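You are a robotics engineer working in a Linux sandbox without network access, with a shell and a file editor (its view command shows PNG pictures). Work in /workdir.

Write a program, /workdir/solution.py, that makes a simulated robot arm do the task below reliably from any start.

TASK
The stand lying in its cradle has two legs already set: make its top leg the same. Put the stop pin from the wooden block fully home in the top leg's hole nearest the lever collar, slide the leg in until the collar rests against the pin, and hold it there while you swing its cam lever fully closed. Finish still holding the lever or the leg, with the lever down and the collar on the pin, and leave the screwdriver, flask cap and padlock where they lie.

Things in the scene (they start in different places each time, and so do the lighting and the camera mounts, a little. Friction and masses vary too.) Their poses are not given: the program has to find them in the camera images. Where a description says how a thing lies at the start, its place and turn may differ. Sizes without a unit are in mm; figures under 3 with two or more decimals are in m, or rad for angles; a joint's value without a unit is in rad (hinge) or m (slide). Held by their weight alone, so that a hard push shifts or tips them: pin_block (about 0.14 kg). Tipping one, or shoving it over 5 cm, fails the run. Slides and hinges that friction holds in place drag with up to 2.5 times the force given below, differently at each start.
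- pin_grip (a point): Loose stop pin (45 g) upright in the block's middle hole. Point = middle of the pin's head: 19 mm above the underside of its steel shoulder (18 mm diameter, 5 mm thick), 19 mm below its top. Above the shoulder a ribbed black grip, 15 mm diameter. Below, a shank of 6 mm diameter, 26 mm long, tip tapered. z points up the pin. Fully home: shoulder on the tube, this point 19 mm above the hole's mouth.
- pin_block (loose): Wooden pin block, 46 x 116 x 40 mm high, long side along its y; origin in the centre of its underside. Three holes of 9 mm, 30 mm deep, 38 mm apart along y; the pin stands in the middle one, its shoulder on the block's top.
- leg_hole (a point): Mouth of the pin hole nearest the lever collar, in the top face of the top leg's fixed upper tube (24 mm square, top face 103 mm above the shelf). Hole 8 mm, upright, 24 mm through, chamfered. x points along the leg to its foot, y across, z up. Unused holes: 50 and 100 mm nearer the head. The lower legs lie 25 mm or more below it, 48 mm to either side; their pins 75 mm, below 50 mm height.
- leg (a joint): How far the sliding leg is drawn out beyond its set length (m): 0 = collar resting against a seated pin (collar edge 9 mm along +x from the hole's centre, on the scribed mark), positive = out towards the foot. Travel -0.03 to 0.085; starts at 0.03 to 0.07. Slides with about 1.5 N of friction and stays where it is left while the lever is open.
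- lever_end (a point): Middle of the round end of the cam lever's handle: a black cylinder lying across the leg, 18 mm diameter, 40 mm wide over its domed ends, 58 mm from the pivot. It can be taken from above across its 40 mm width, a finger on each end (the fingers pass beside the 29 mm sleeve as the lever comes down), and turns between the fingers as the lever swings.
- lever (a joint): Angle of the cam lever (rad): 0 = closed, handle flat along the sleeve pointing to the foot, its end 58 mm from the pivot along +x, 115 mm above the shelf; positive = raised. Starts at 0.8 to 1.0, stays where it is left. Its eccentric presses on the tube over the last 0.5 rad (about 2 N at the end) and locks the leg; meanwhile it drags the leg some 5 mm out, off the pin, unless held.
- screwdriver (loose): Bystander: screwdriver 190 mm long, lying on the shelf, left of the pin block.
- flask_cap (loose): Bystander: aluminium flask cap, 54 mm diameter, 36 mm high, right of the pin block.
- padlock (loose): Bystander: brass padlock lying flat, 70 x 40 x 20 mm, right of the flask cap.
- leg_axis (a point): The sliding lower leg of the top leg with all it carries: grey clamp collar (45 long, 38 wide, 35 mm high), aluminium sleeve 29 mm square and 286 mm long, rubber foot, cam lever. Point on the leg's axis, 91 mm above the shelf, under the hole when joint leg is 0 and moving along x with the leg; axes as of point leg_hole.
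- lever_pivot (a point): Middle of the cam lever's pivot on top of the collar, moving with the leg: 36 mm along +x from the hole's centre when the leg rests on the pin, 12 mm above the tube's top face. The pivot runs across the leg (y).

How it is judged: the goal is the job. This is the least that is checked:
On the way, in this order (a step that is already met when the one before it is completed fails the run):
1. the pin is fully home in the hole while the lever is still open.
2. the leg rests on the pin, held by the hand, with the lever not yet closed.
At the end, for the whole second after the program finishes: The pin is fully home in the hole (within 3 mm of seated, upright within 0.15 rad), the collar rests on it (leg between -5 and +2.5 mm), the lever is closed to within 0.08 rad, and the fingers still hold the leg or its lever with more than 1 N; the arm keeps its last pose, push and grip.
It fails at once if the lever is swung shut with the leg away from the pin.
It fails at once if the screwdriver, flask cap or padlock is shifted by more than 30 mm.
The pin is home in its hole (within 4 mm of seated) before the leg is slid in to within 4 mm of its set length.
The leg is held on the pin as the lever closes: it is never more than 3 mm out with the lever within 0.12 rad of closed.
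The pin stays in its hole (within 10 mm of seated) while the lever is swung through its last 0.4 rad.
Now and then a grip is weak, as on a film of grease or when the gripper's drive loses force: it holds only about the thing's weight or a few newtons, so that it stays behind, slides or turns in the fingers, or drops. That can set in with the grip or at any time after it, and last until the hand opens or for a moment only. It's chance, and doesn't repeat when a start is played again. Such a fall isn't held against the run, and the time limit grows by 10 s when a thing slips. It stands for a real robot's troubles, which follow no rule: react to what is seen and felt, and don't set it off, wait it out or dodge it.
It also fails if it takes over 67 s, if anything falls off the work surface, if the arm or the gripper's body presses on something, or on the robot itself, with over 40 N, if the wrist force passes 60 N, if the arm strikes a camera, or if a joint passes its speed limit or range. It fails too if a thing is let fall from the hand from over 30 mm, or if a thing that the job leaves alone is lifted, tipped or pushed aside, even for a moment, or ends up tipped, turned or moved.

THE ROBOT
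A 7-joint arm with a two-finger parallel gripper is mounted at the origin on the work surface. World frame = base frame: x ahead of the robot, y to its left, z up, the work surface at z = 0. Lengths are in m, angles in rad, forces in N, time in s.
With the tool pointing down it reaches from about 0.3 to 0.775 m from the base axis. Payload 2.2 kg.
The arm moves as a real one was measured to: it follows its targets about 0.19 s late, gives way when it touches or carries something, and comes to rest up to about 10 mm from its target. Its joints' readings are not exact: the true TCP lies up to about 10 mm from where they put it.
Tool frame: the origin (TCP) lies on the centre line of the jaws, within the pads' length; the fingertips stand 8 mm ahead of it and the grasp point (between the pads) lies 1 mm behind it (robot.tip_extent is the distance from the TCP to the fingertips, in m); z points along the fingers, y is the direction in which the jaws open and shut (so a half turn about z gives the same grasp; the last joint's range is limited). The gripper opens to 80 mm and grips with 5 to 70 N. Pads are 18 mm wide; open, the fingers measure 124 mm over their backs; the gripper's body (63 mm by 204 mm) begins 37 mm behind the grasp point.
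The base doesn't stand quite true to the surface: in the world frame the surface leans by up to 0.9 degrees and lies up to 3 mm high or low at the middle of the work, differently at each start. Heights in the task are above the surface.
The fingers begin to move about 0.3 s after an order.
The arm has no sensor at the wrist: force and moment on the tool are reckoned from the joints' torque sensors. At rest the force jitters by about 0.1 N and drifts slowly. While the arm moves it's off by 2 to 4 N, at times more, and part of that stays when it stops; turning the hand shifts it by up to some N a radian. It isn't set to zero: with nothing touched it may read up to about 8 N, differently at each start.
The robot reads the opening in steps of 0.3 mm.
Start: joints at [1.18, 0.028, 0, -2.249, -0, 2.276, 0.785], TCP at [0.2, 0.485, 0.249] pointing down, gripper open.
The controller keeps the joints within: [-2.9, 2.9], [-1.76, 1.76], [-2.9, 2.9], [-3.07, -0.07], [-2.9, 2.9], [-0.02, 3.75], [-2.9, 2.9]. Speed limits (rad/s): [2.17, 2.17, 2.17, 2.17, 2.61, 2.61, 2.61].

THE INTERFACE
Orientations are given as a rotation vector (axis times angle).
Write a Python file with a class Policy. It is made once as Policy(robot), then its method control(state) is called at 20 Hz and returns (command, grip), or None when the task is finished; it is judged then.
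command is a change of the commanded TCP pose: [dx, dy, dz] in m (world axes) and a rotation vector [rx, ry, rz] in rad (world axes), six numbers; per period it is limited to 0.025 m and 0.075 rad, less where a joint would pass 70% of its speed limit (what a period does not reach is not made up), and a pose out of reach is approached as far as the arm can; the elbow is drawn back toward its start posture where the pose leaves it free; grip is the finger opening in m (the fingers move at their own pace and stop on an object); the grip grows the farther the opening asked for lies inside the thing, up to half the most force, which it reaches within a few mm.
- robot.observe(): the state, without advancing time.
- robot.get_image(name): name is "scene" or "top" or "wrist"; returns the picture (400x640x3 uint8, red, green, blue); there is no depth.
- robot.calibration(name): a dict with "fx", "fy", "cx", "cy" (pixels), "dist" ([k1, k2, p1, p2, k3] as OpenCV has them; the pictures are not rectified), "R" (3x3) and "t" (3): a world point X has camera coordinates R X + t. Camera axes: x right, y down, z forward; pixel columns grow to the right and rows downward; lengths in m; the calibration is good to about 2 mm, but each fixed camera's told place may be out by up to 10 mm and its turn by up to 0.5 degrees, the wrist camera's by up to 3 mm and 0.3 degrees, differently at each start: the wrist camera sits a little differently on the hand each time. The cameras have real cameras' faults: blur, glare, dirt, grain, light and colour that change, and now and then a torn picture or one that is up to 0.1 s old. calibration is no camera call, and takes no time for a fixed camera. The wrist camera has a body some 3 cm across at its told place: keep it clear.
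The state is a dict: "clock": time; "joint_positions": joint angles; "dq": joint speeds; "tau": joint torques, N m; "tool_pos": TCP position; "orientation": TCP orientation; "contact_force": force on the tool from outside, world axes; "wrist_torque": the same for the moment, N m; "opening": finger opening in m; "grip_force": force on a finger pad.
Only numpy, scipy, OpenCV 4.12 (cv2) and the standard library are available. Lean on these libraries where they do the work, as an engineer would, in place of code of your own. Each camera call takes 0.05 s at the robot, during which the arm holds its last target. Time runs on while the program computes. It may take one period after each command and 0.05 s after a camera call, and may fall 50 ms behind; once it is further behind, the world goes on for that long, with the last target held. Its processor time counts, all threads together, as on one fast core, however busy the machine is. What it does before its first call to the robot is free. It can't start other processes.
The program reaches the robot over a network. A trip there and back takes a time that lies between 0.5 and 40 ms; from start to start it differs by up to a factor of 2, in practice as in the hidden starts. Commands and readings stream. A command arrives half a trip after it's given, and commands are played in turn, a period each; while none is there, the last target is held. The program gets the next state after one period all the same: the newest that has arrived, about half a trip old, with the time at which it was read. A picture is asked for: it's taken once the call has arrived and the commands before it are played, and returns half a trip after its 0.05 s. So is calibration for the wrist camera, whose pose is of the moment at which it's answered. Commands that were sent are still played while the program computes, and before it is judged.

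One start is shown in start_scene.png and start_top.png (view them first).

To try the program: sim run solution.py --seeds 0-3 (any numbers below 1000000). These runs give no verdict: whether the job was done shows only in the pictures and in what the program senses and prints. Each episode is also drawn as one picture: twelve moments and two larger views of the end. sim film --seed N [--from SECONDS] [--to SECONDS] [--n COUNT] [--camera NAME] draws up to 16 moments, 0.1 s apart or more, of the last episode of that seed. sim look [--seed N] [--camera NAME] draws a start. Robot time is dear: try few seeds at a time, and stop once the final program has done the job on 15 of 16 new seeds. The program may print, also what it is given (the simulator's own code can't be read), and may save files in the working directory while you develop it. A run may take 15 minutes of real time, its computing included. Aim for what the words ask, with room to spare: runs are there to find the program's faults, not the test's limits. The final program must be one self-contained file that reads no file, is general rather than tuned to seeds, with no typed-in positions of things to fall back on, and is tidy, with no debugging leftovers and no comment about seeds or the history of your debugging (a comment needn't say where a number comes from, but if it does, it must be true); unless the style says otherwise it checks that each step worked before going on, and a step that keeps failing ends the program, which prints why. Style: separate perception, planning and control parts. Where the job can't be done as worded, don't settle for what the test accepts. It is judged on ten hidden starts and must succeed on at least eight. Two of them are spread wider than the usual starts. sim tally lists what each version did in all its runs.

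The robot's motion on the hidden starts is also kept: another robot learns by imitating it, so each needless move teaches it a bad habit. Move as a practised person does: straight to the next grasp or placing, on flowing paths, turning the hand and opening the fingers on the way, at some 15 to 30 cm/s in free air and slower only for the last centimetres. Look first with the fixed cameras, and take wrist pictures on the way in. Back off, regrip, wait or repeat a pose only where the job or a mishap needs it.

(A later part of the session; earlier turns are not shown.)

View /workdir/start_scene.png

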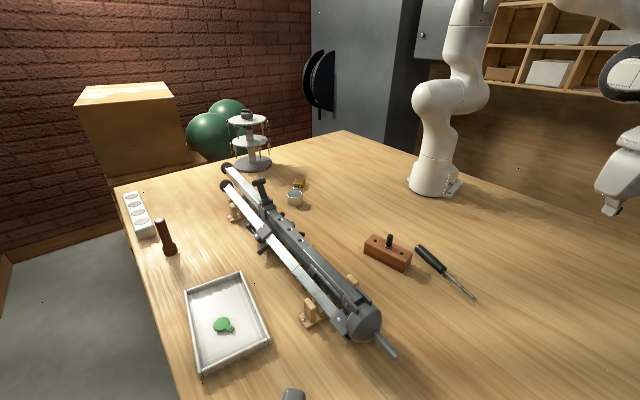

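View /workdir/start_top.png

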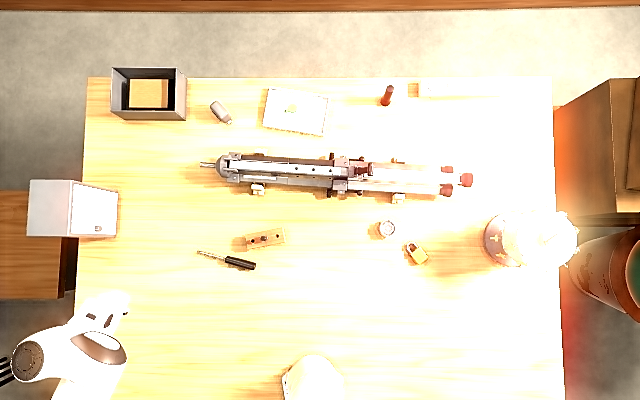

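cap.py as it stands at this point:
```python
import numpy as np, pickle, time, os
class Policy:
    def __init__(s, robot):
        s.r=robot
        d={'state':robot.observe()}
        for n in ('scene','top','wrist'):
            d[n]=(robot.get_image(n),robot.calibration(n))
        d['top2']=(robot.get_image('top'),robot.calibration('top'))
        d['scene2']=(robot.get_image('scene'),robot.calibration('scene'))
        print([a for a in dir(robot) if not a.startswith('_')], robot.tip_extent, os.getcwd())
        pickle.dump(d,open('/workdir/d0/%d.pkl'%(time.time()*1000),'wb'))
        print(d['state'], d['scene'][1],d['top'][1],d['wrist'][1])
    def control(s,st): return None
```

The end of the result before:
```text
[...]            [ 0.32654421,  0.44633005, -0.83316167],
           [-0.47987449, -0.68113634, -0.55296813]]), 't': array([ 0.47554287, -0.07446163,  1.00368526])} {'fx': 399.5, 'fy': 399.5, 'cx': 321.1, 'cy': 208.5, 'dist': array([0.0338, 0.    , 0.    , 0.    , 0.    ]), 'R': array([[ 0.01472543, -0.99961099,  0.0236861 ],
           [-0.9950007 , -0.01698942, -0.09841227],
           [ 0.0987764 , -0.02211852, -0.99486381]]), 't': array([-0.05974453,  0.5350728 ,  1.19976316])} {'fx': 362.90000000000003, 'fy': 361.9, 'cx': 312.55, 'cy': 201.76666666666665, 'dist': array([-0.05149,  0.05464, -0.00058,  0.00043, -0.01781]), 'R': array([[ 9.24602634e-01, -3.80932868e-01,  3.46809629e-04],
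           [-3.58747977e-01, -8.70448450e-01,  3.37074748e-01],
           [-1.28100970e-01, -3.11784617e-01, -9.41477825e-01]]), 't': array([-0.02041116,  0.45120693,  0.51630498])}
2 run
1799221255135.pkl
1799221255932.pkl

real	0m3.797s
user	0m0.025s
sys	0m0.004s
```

```bash
cd /workdir; sed -i '/print(/d' cap.py; sim run cap.py --seeds 2-23 | grep -c ran; cat > mont.py <<'E'
import pickle,glob,cv2,numpy as np
fs=sorted(glob.glob('d0/*.pkl'))
D=[pickle.load(open(f,'rb')) for f in fs]
for cam in ('top','scene'):
  for k in range(2):
    ims=[]
    for i in range(12*k,12*k+12):
        im=D[i][cam][0][...,::-1].copy(); cv2.putText(im,str(i),(5,25),0,1,(0,0,255),2); ims.append(im)
    cv2.imwrite(f'pics/m_{cam}{k}.png',np.vstack([np.hstack(ims[j*3:j*3+3]) for j in range(4)]))
from scipy.spatial.transform import Rotation as R
for d in D[:8]:
    c=d['wrist'][1]; Rt=R.from_rotvec(d['state']['orientation']).as_matrix(); p=d['state']['tool_pos']
    print(np.round(Rt.T@(-c['R'].T@c['t']-p),4), np.round(R.from_matrix(Rt.T@c['R'].T).as_rotvec(),4), [np.round(-d[n][1]['R'].T@d[n][1]['t'],3) for n in ('top','scene')])
print(np.round(Rt.T@c['R'].T,3), Rt)
E
python3 mont.py
```

```text
22
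[ 0.0736  0.0201 -0.0838] [-0.2715 -0.2709  1.5535] [array([ 0.415, -0.024,  1.248]), array([0.893, 0.441, 0.497])]
[ 0.0736  0.0201 -0.0838] [-0.2715 -0.2709  1.5535] [array([ 0.405, -0.058,  1.27 ]), array([0.901, 0.414, 0.512])]
[ 0.0736  0.0201 -0.0838] [-0.2715 -0.2709  1.5535] [array([ 0.41 , -0.064,  1.28 ]), array([0.883, 0.447, 0.502])]
[ 0.0736  0.0202 -0.0838] [-0.2715 -0.2709  1.5536] [array([ 0.428, -0.052,  1.272]), array([0.918, 0.439, 0.493])]
[ 0.0736  0.0202 -0.0838] [-0.2715 -0.2709  1.5536] [array([ 0.397, -0.069,  1.251]), array([0.871, 0.443, 0.501])]
[ 0.0736  0.0201 -0.0838] [-0.2715 -0.2709  1.5536] [array([ 0.406, -0.064,  1.276]), array([0.915, 0.436, 0.505])]
[ 0.0736  0.0202 -0.0838] [-0.2715 -0.271   1.5536] [array([ 0.431, -0.043,  1.266]), array([0.875, 0.443, 0.5  ])]
[ 0.0736  0.0201 -0.0838] [-0.2715 -0.2709  1.5535] [array([ 0.374, -0.063,  1.256]), array([0.872, 0.422, 0.488])]
[[ 0.    -0.941 -0.339]
 [ 1.     0.     0.   ]
 [-0.    -0.339  0.941]] [[ 3.81247167e-01  9.24472883e-01  6.97558332e-04]
 [ 9.24471359e-01 -3.81247805e-01  1.67867698e-03]
 [ 1.81783393e-03  4.88185485e-06 -9.99998348e-01]]
```

View /workdir/pics/m_top0.png

View /workdir/pics/m_scene0.png

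View /workdir/pics/m_top1.png

View /workdir/pics/m_scene1.png

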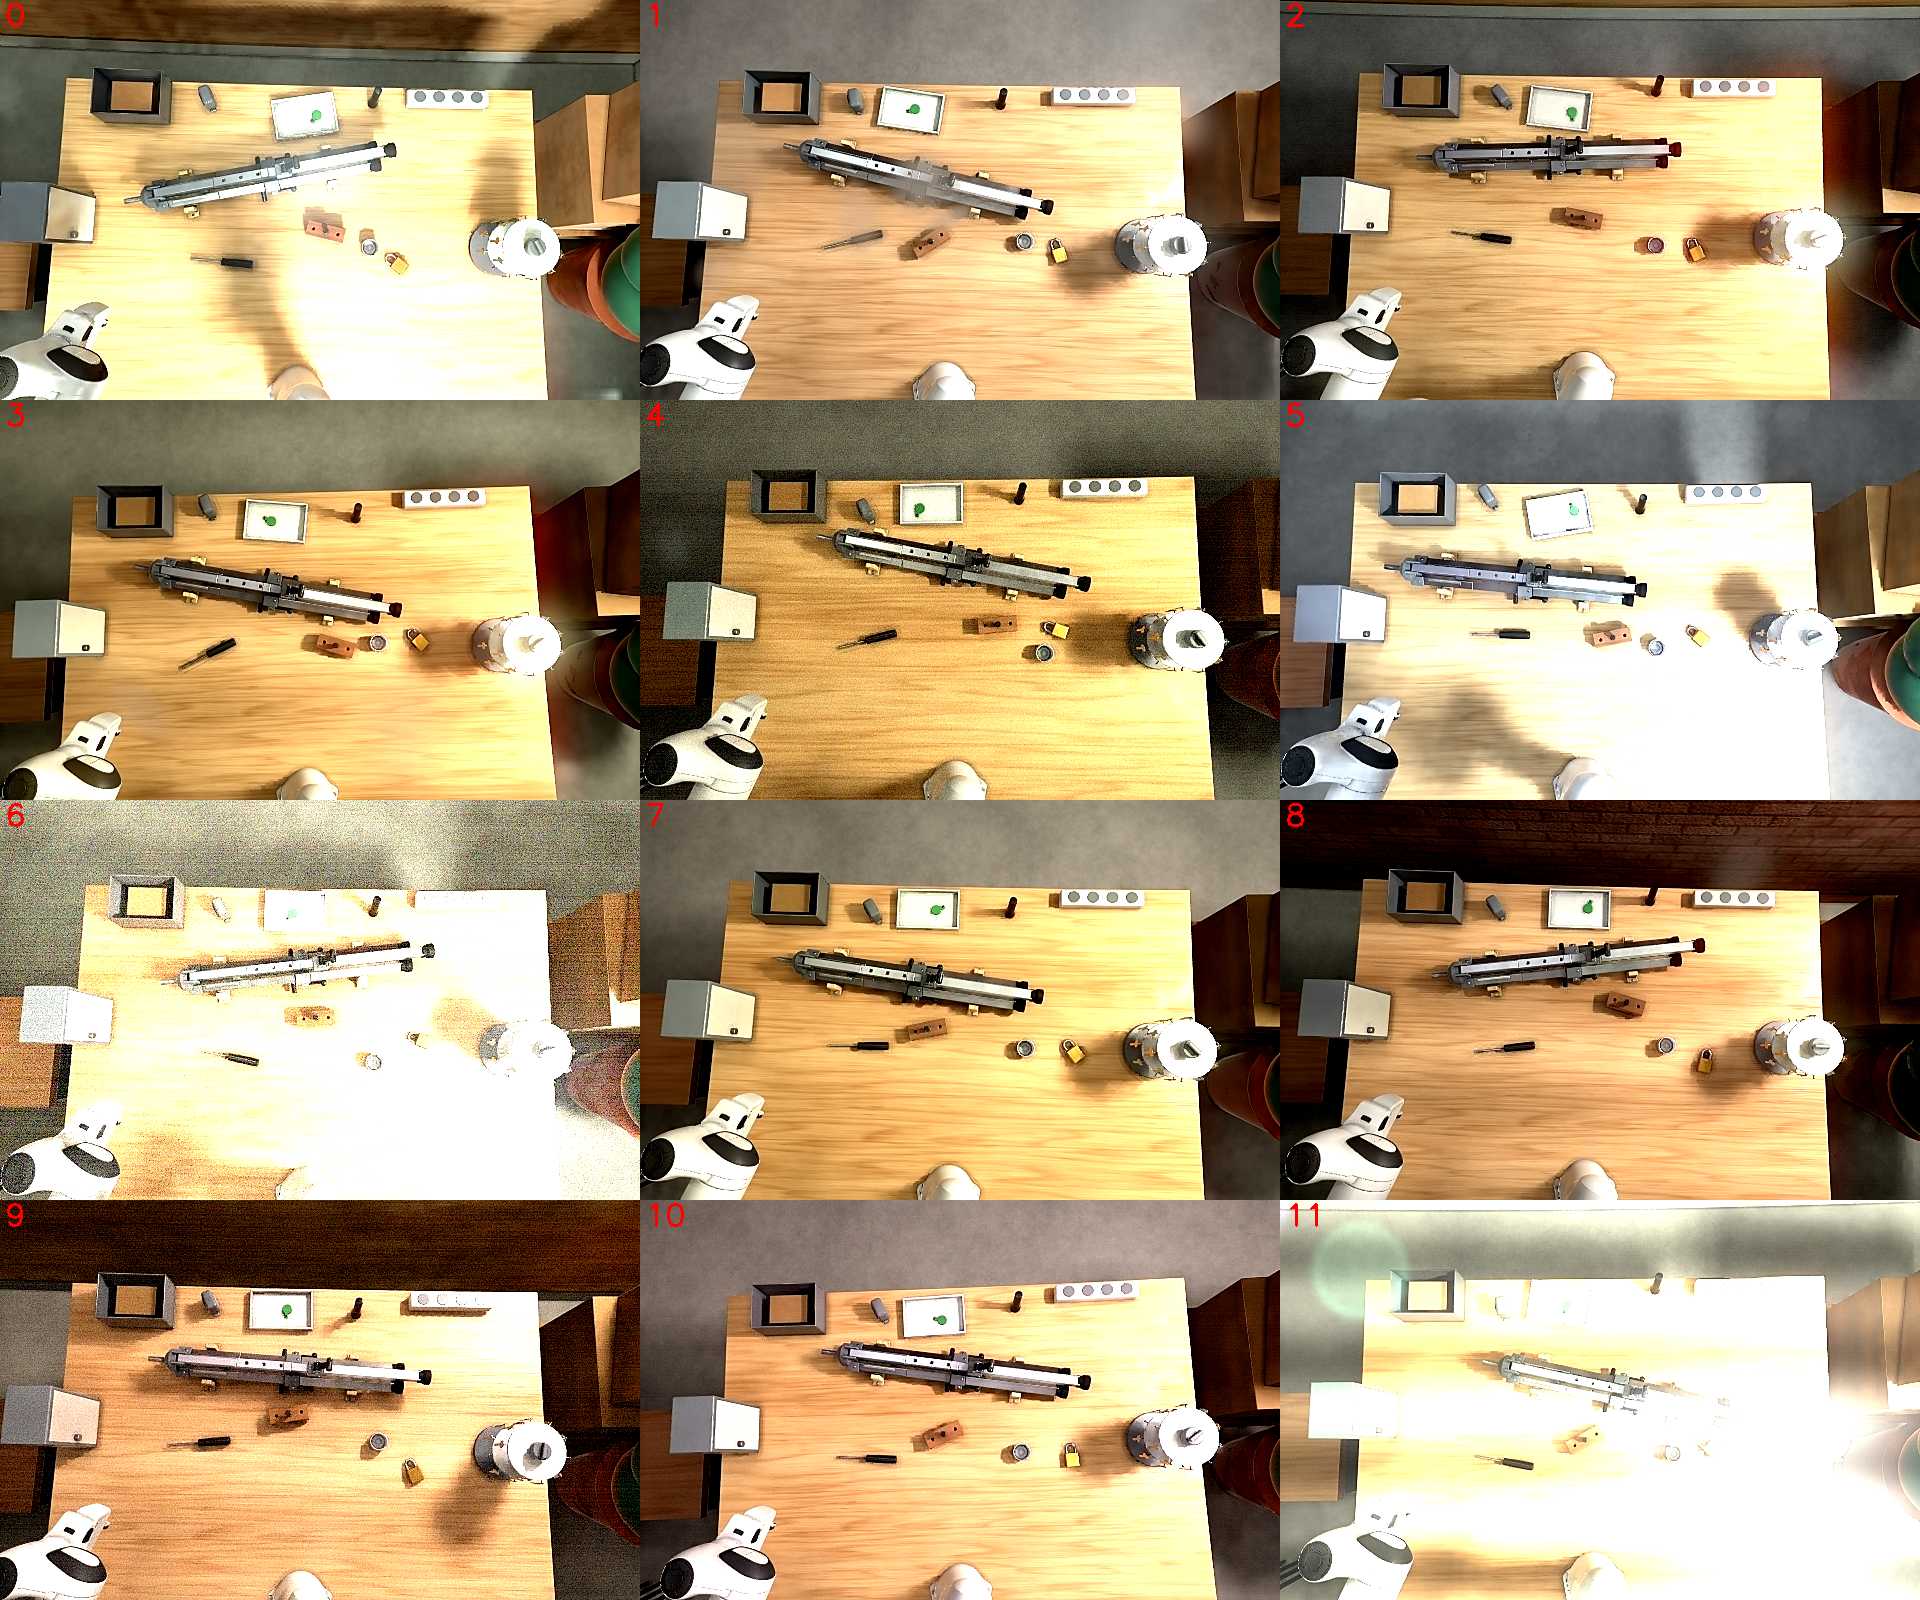

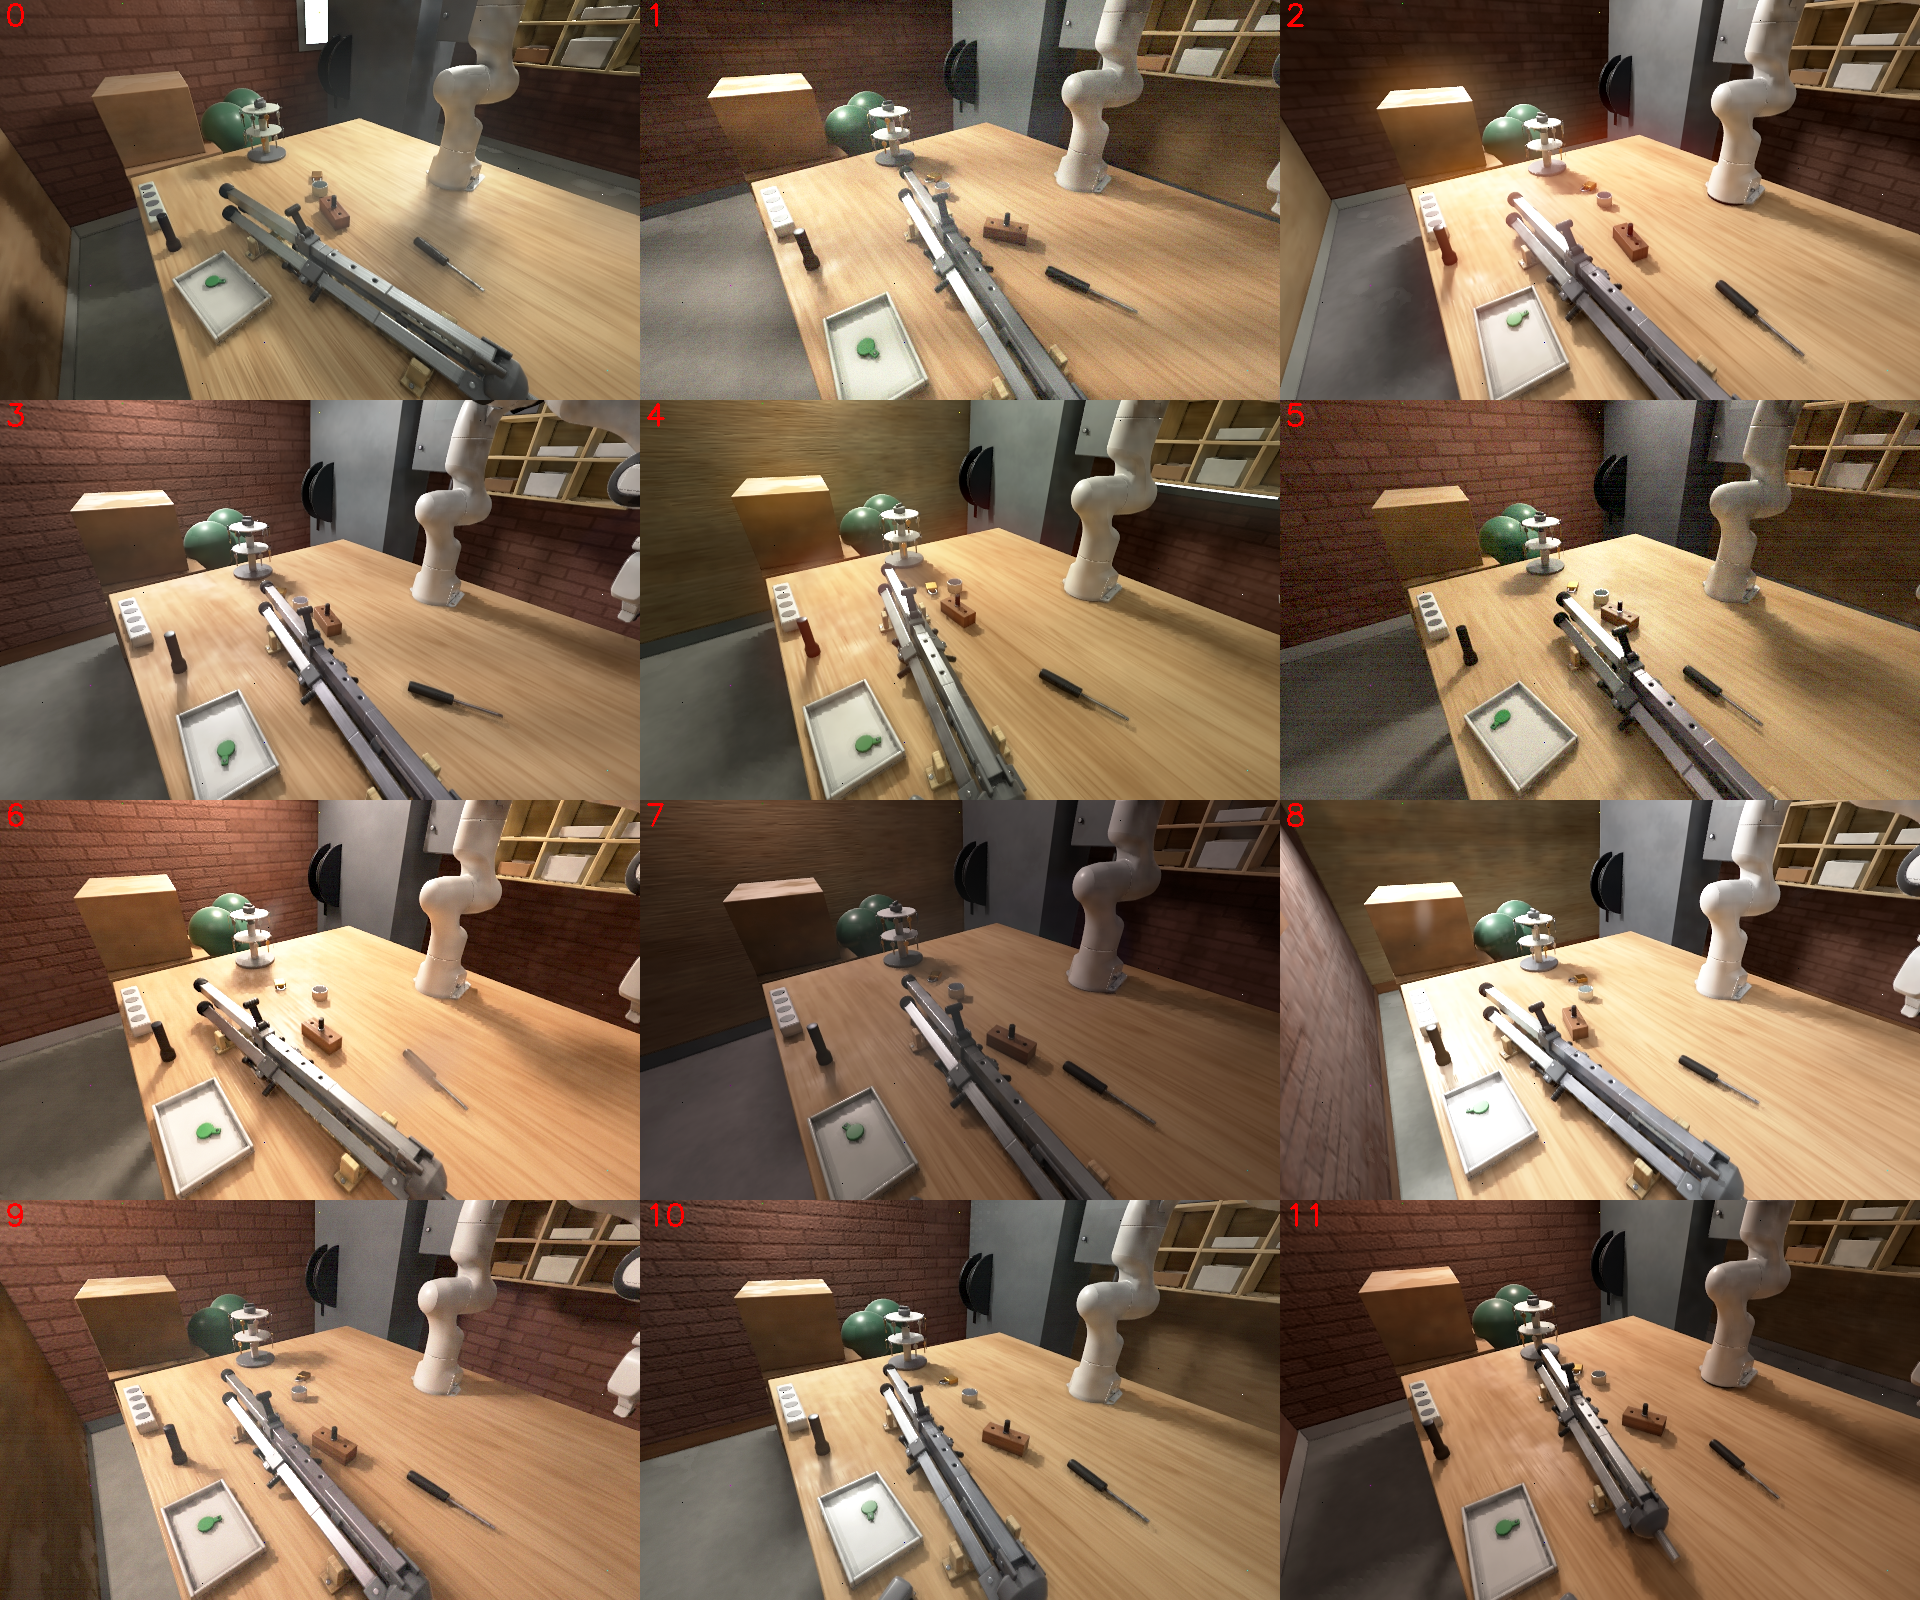

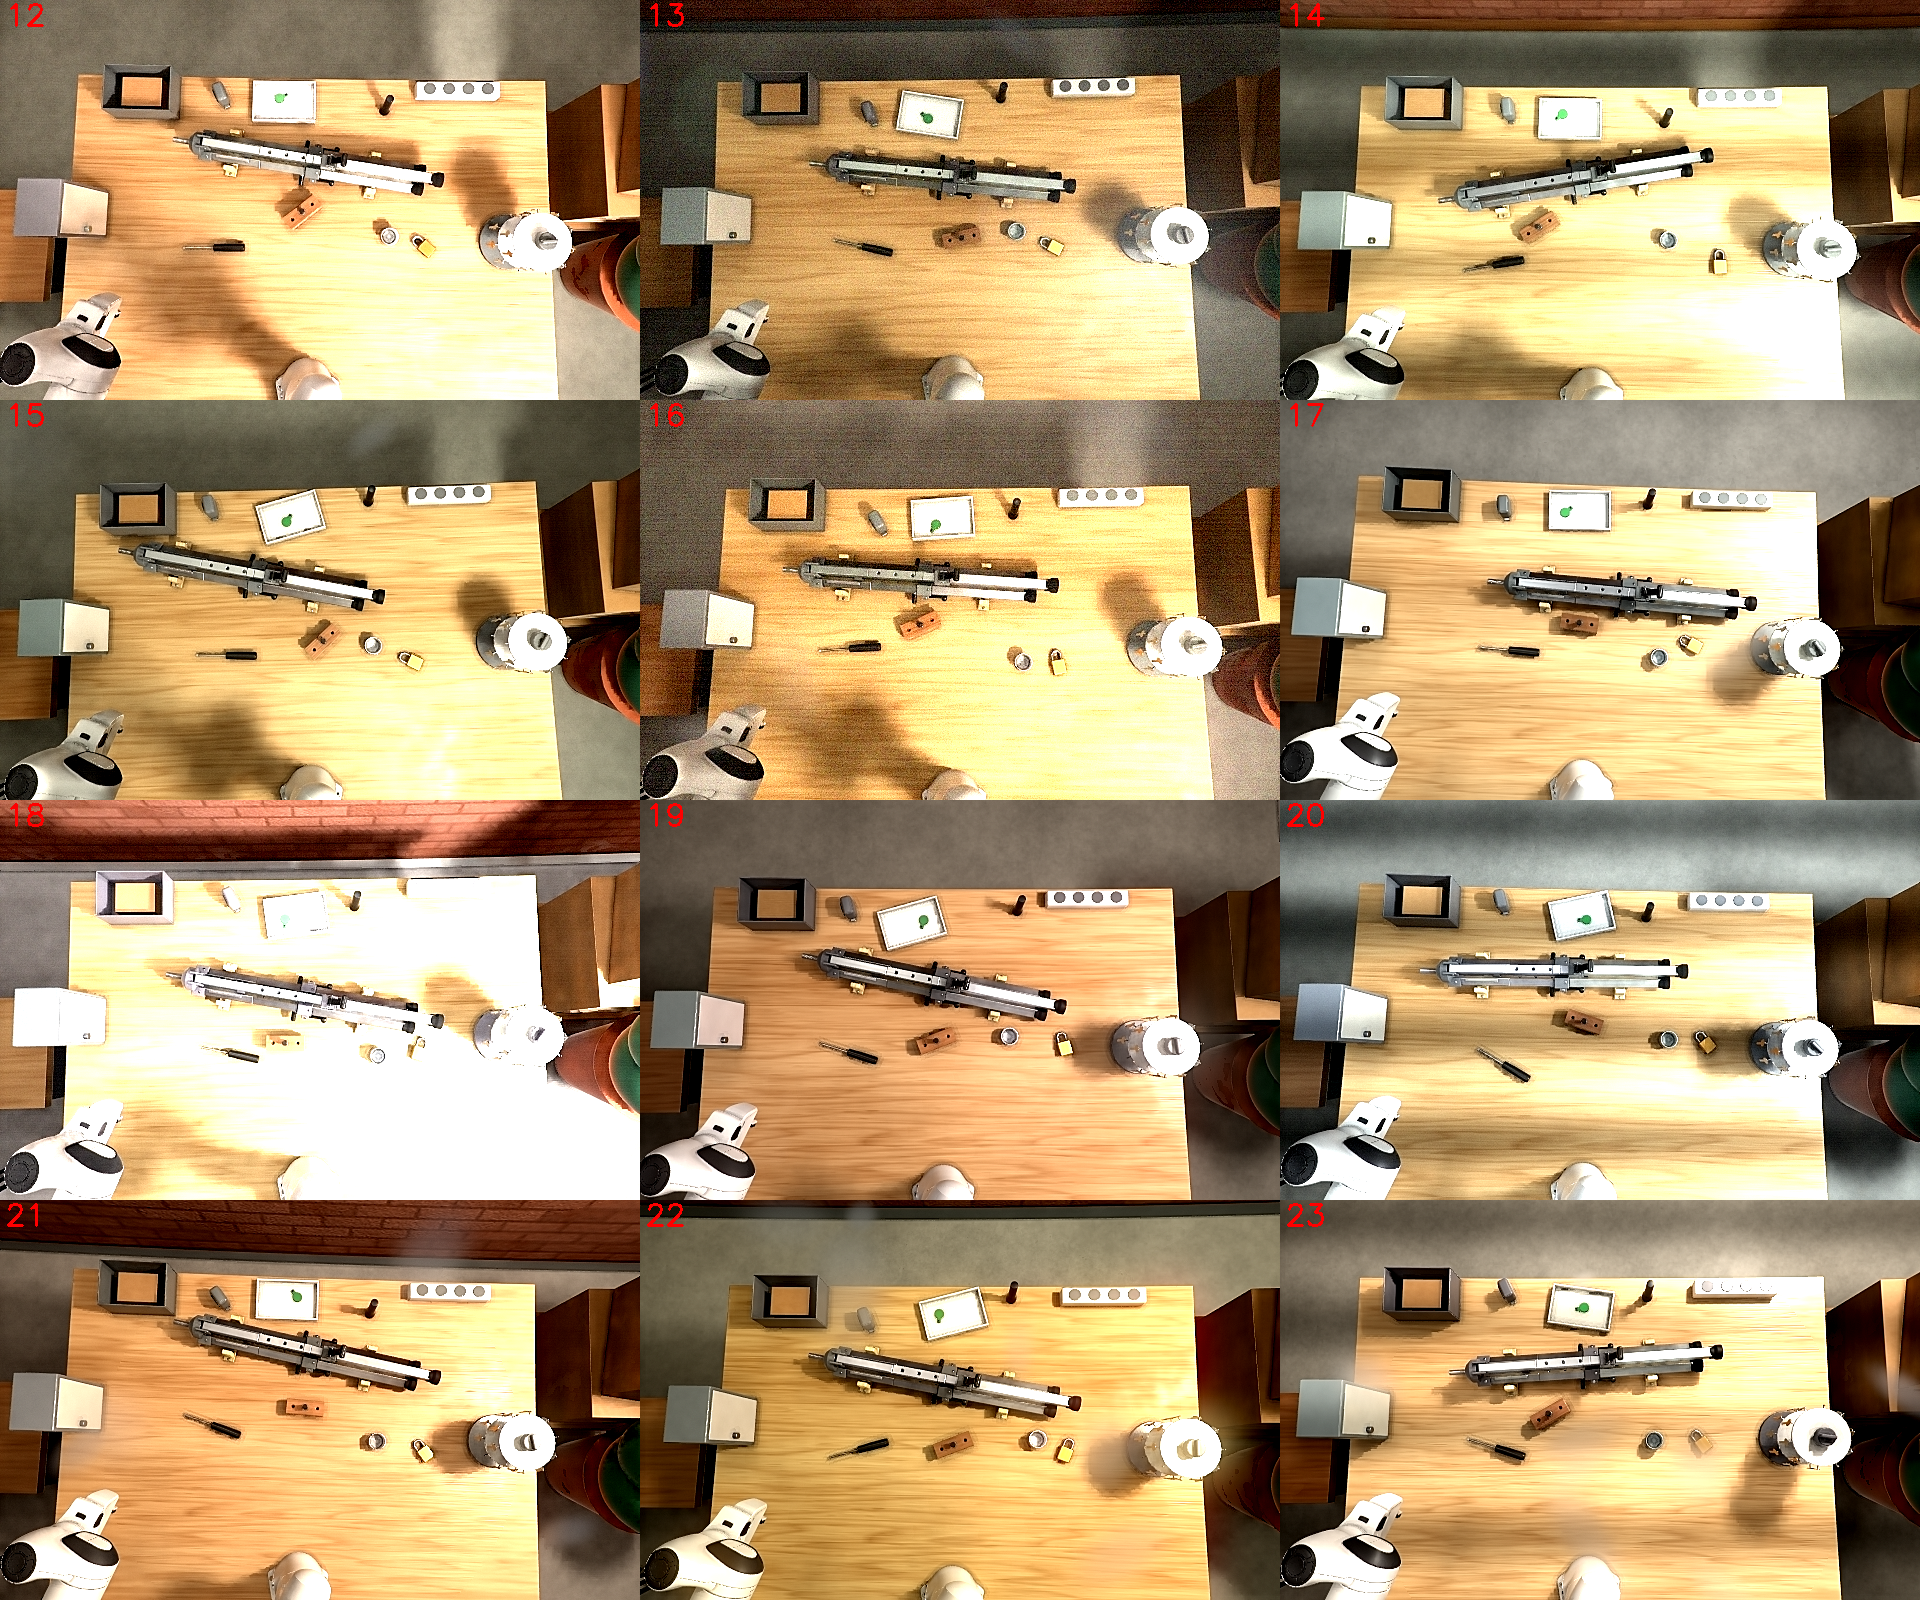

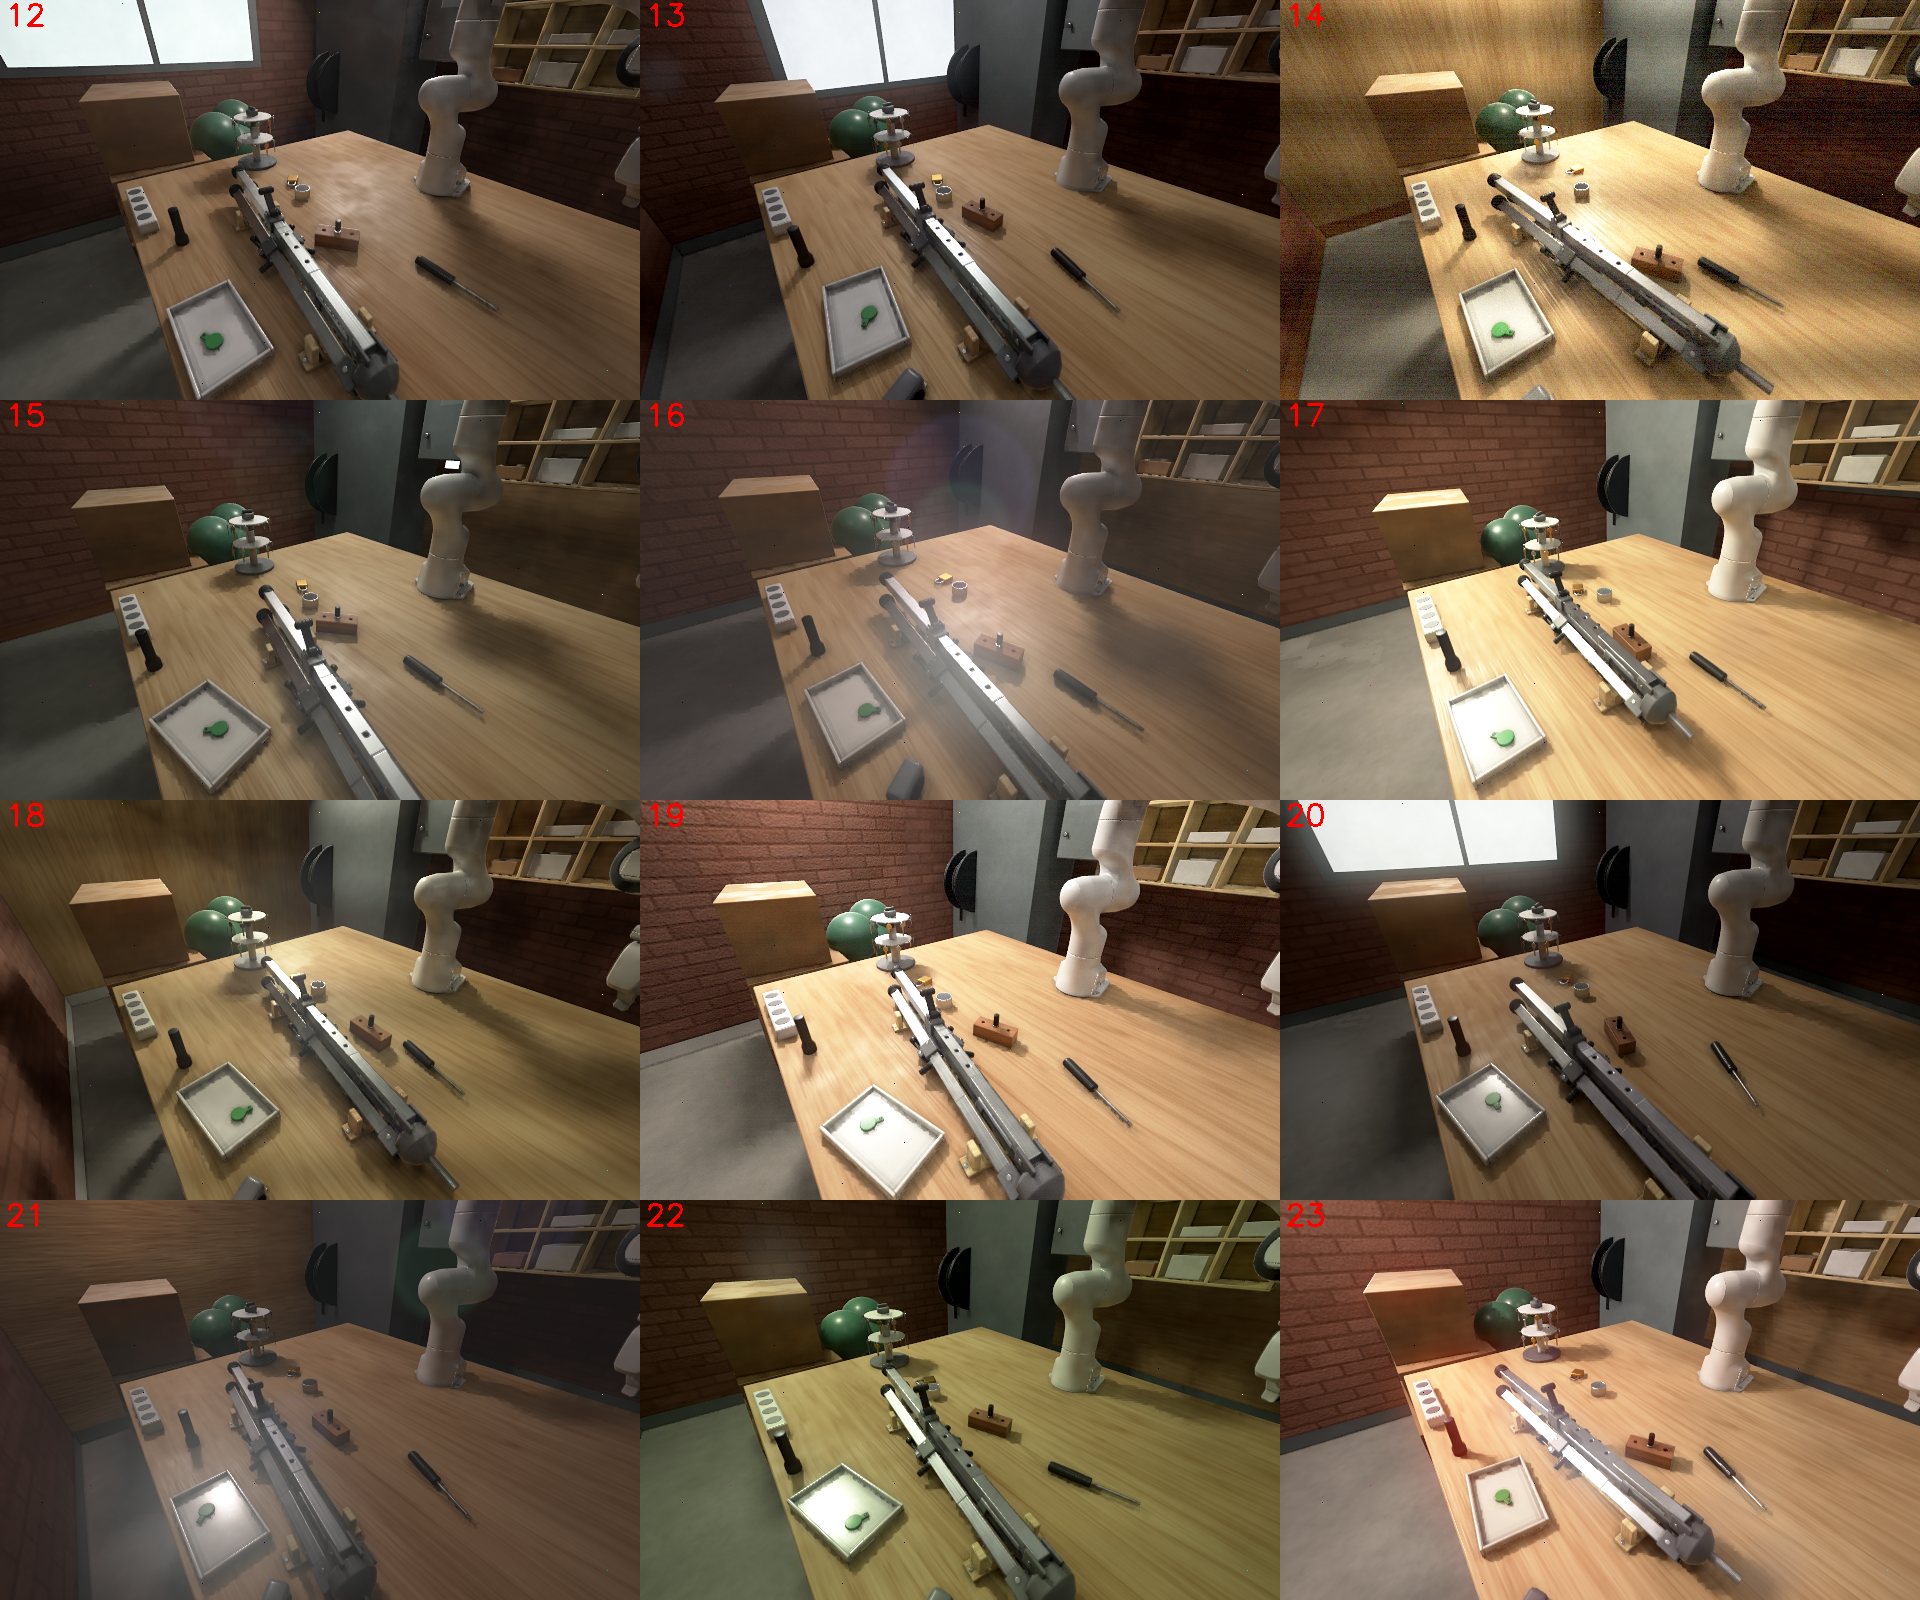

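```bash
cd /workdir; cat > u.py <<'E'
import pickle,glob,cv2,numpy as np
def load(): return [pickle.load(open(f,'rb')) for f in sorted(glob.glob('d0/*.pkl'))]
def proj(c,P):
    K=np.array([[c['fx'],0,c['cx']],[0,c['fy'],c['cy']],[0,0,1]])
    return cv2.projectPoints(np.asarray(P,float).reshape(-1,3),cv2.Rodrigues(c['R'])[0],c['t'],K,c['dist'])[0].reshape(-1,2)
def back(c,uv,z):
    K=np.array([[c['fx'],0,c['cx']],[0,c['fy'],c['cy']],[0,0,1]])
    n=cv2.undistortPoints(np.array(uv,float).reshape(-1,1,2),K,c['dist']).reshape(-1,2)
    d=np.c_[n,np.ones(len(n))]@c['R']; o=-c['R'].T@c['t']
    return o+d*((z-o[2])/d[:,2])[:,None]
def rect(im,c,o,yaw,z,xr,yr,s):
    X,Y=np.meshgrid(np.arange(*xr,s),np.arange(yr[1],yr[0],-s))
    P=np.stack([o[0]+X*np.cos(yaw)-Y*np.sin(yaw),o[1]+X*np.sin(yaw)+Y*np.cos(yaw),0*X+z],-1)
    m=proj(c,P).reshape(*X.shape,2).astype(np.float32)
    return cv2.remap(im,m,None,cv2.INTER_CUBIC)
E
python3 - <<'E'
from u import *
D=load()
out=[]
for i,h1,h3 in ((20,(271,169),(236,169)),(23,(301,161),(265,163)),(10,(305,160),(271,156))):
    im,c=D[i]['top']; p=back(c,[h1,h3],.103); d=p[0]-p[1]; print(p,np.linalg.norm(d))
    r=rect(im,c,p[0],np.arctan2(d[1],d[0]),.103 if i!=23 else .06,(-.45,.45),(-.12,.12),.0005)[...,::-1].copy()
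    for x in range(0,1800,100): cv2.line(r,(x,0),(x,15),(255,0,0)); cv2.putText(r,str(x//2-450),(x,30),0,.5,(255,0,0))
    out.append(r)
cv2.imwrite('pics/a.png',np.vstack(out))
cv2.imwrite('pics/b.png',cv2.resize(D[17]['scene'][0][140:360,200:480,::-1],None,fx=5,fy=5,interpolation=cv2.INTER_CUBIC))
E
```

View /workdir/pics/a.png

View /workdir/pics/b.png

```text
[[0.65176833 0.09873003 0.103     ]
 [0.64885005 0.20347568 0.103     ]] 0.10478629408089046
[[0.64769467 0.01756302 0.103     ]
 [0.6419975  0.1234943  0.103     ]] 0.10608436365046384
[[0.67691768 0.02512059 0.103     ]
 [0.69312264 0.1266888  0.103     ]] 0.10285281575525747
```

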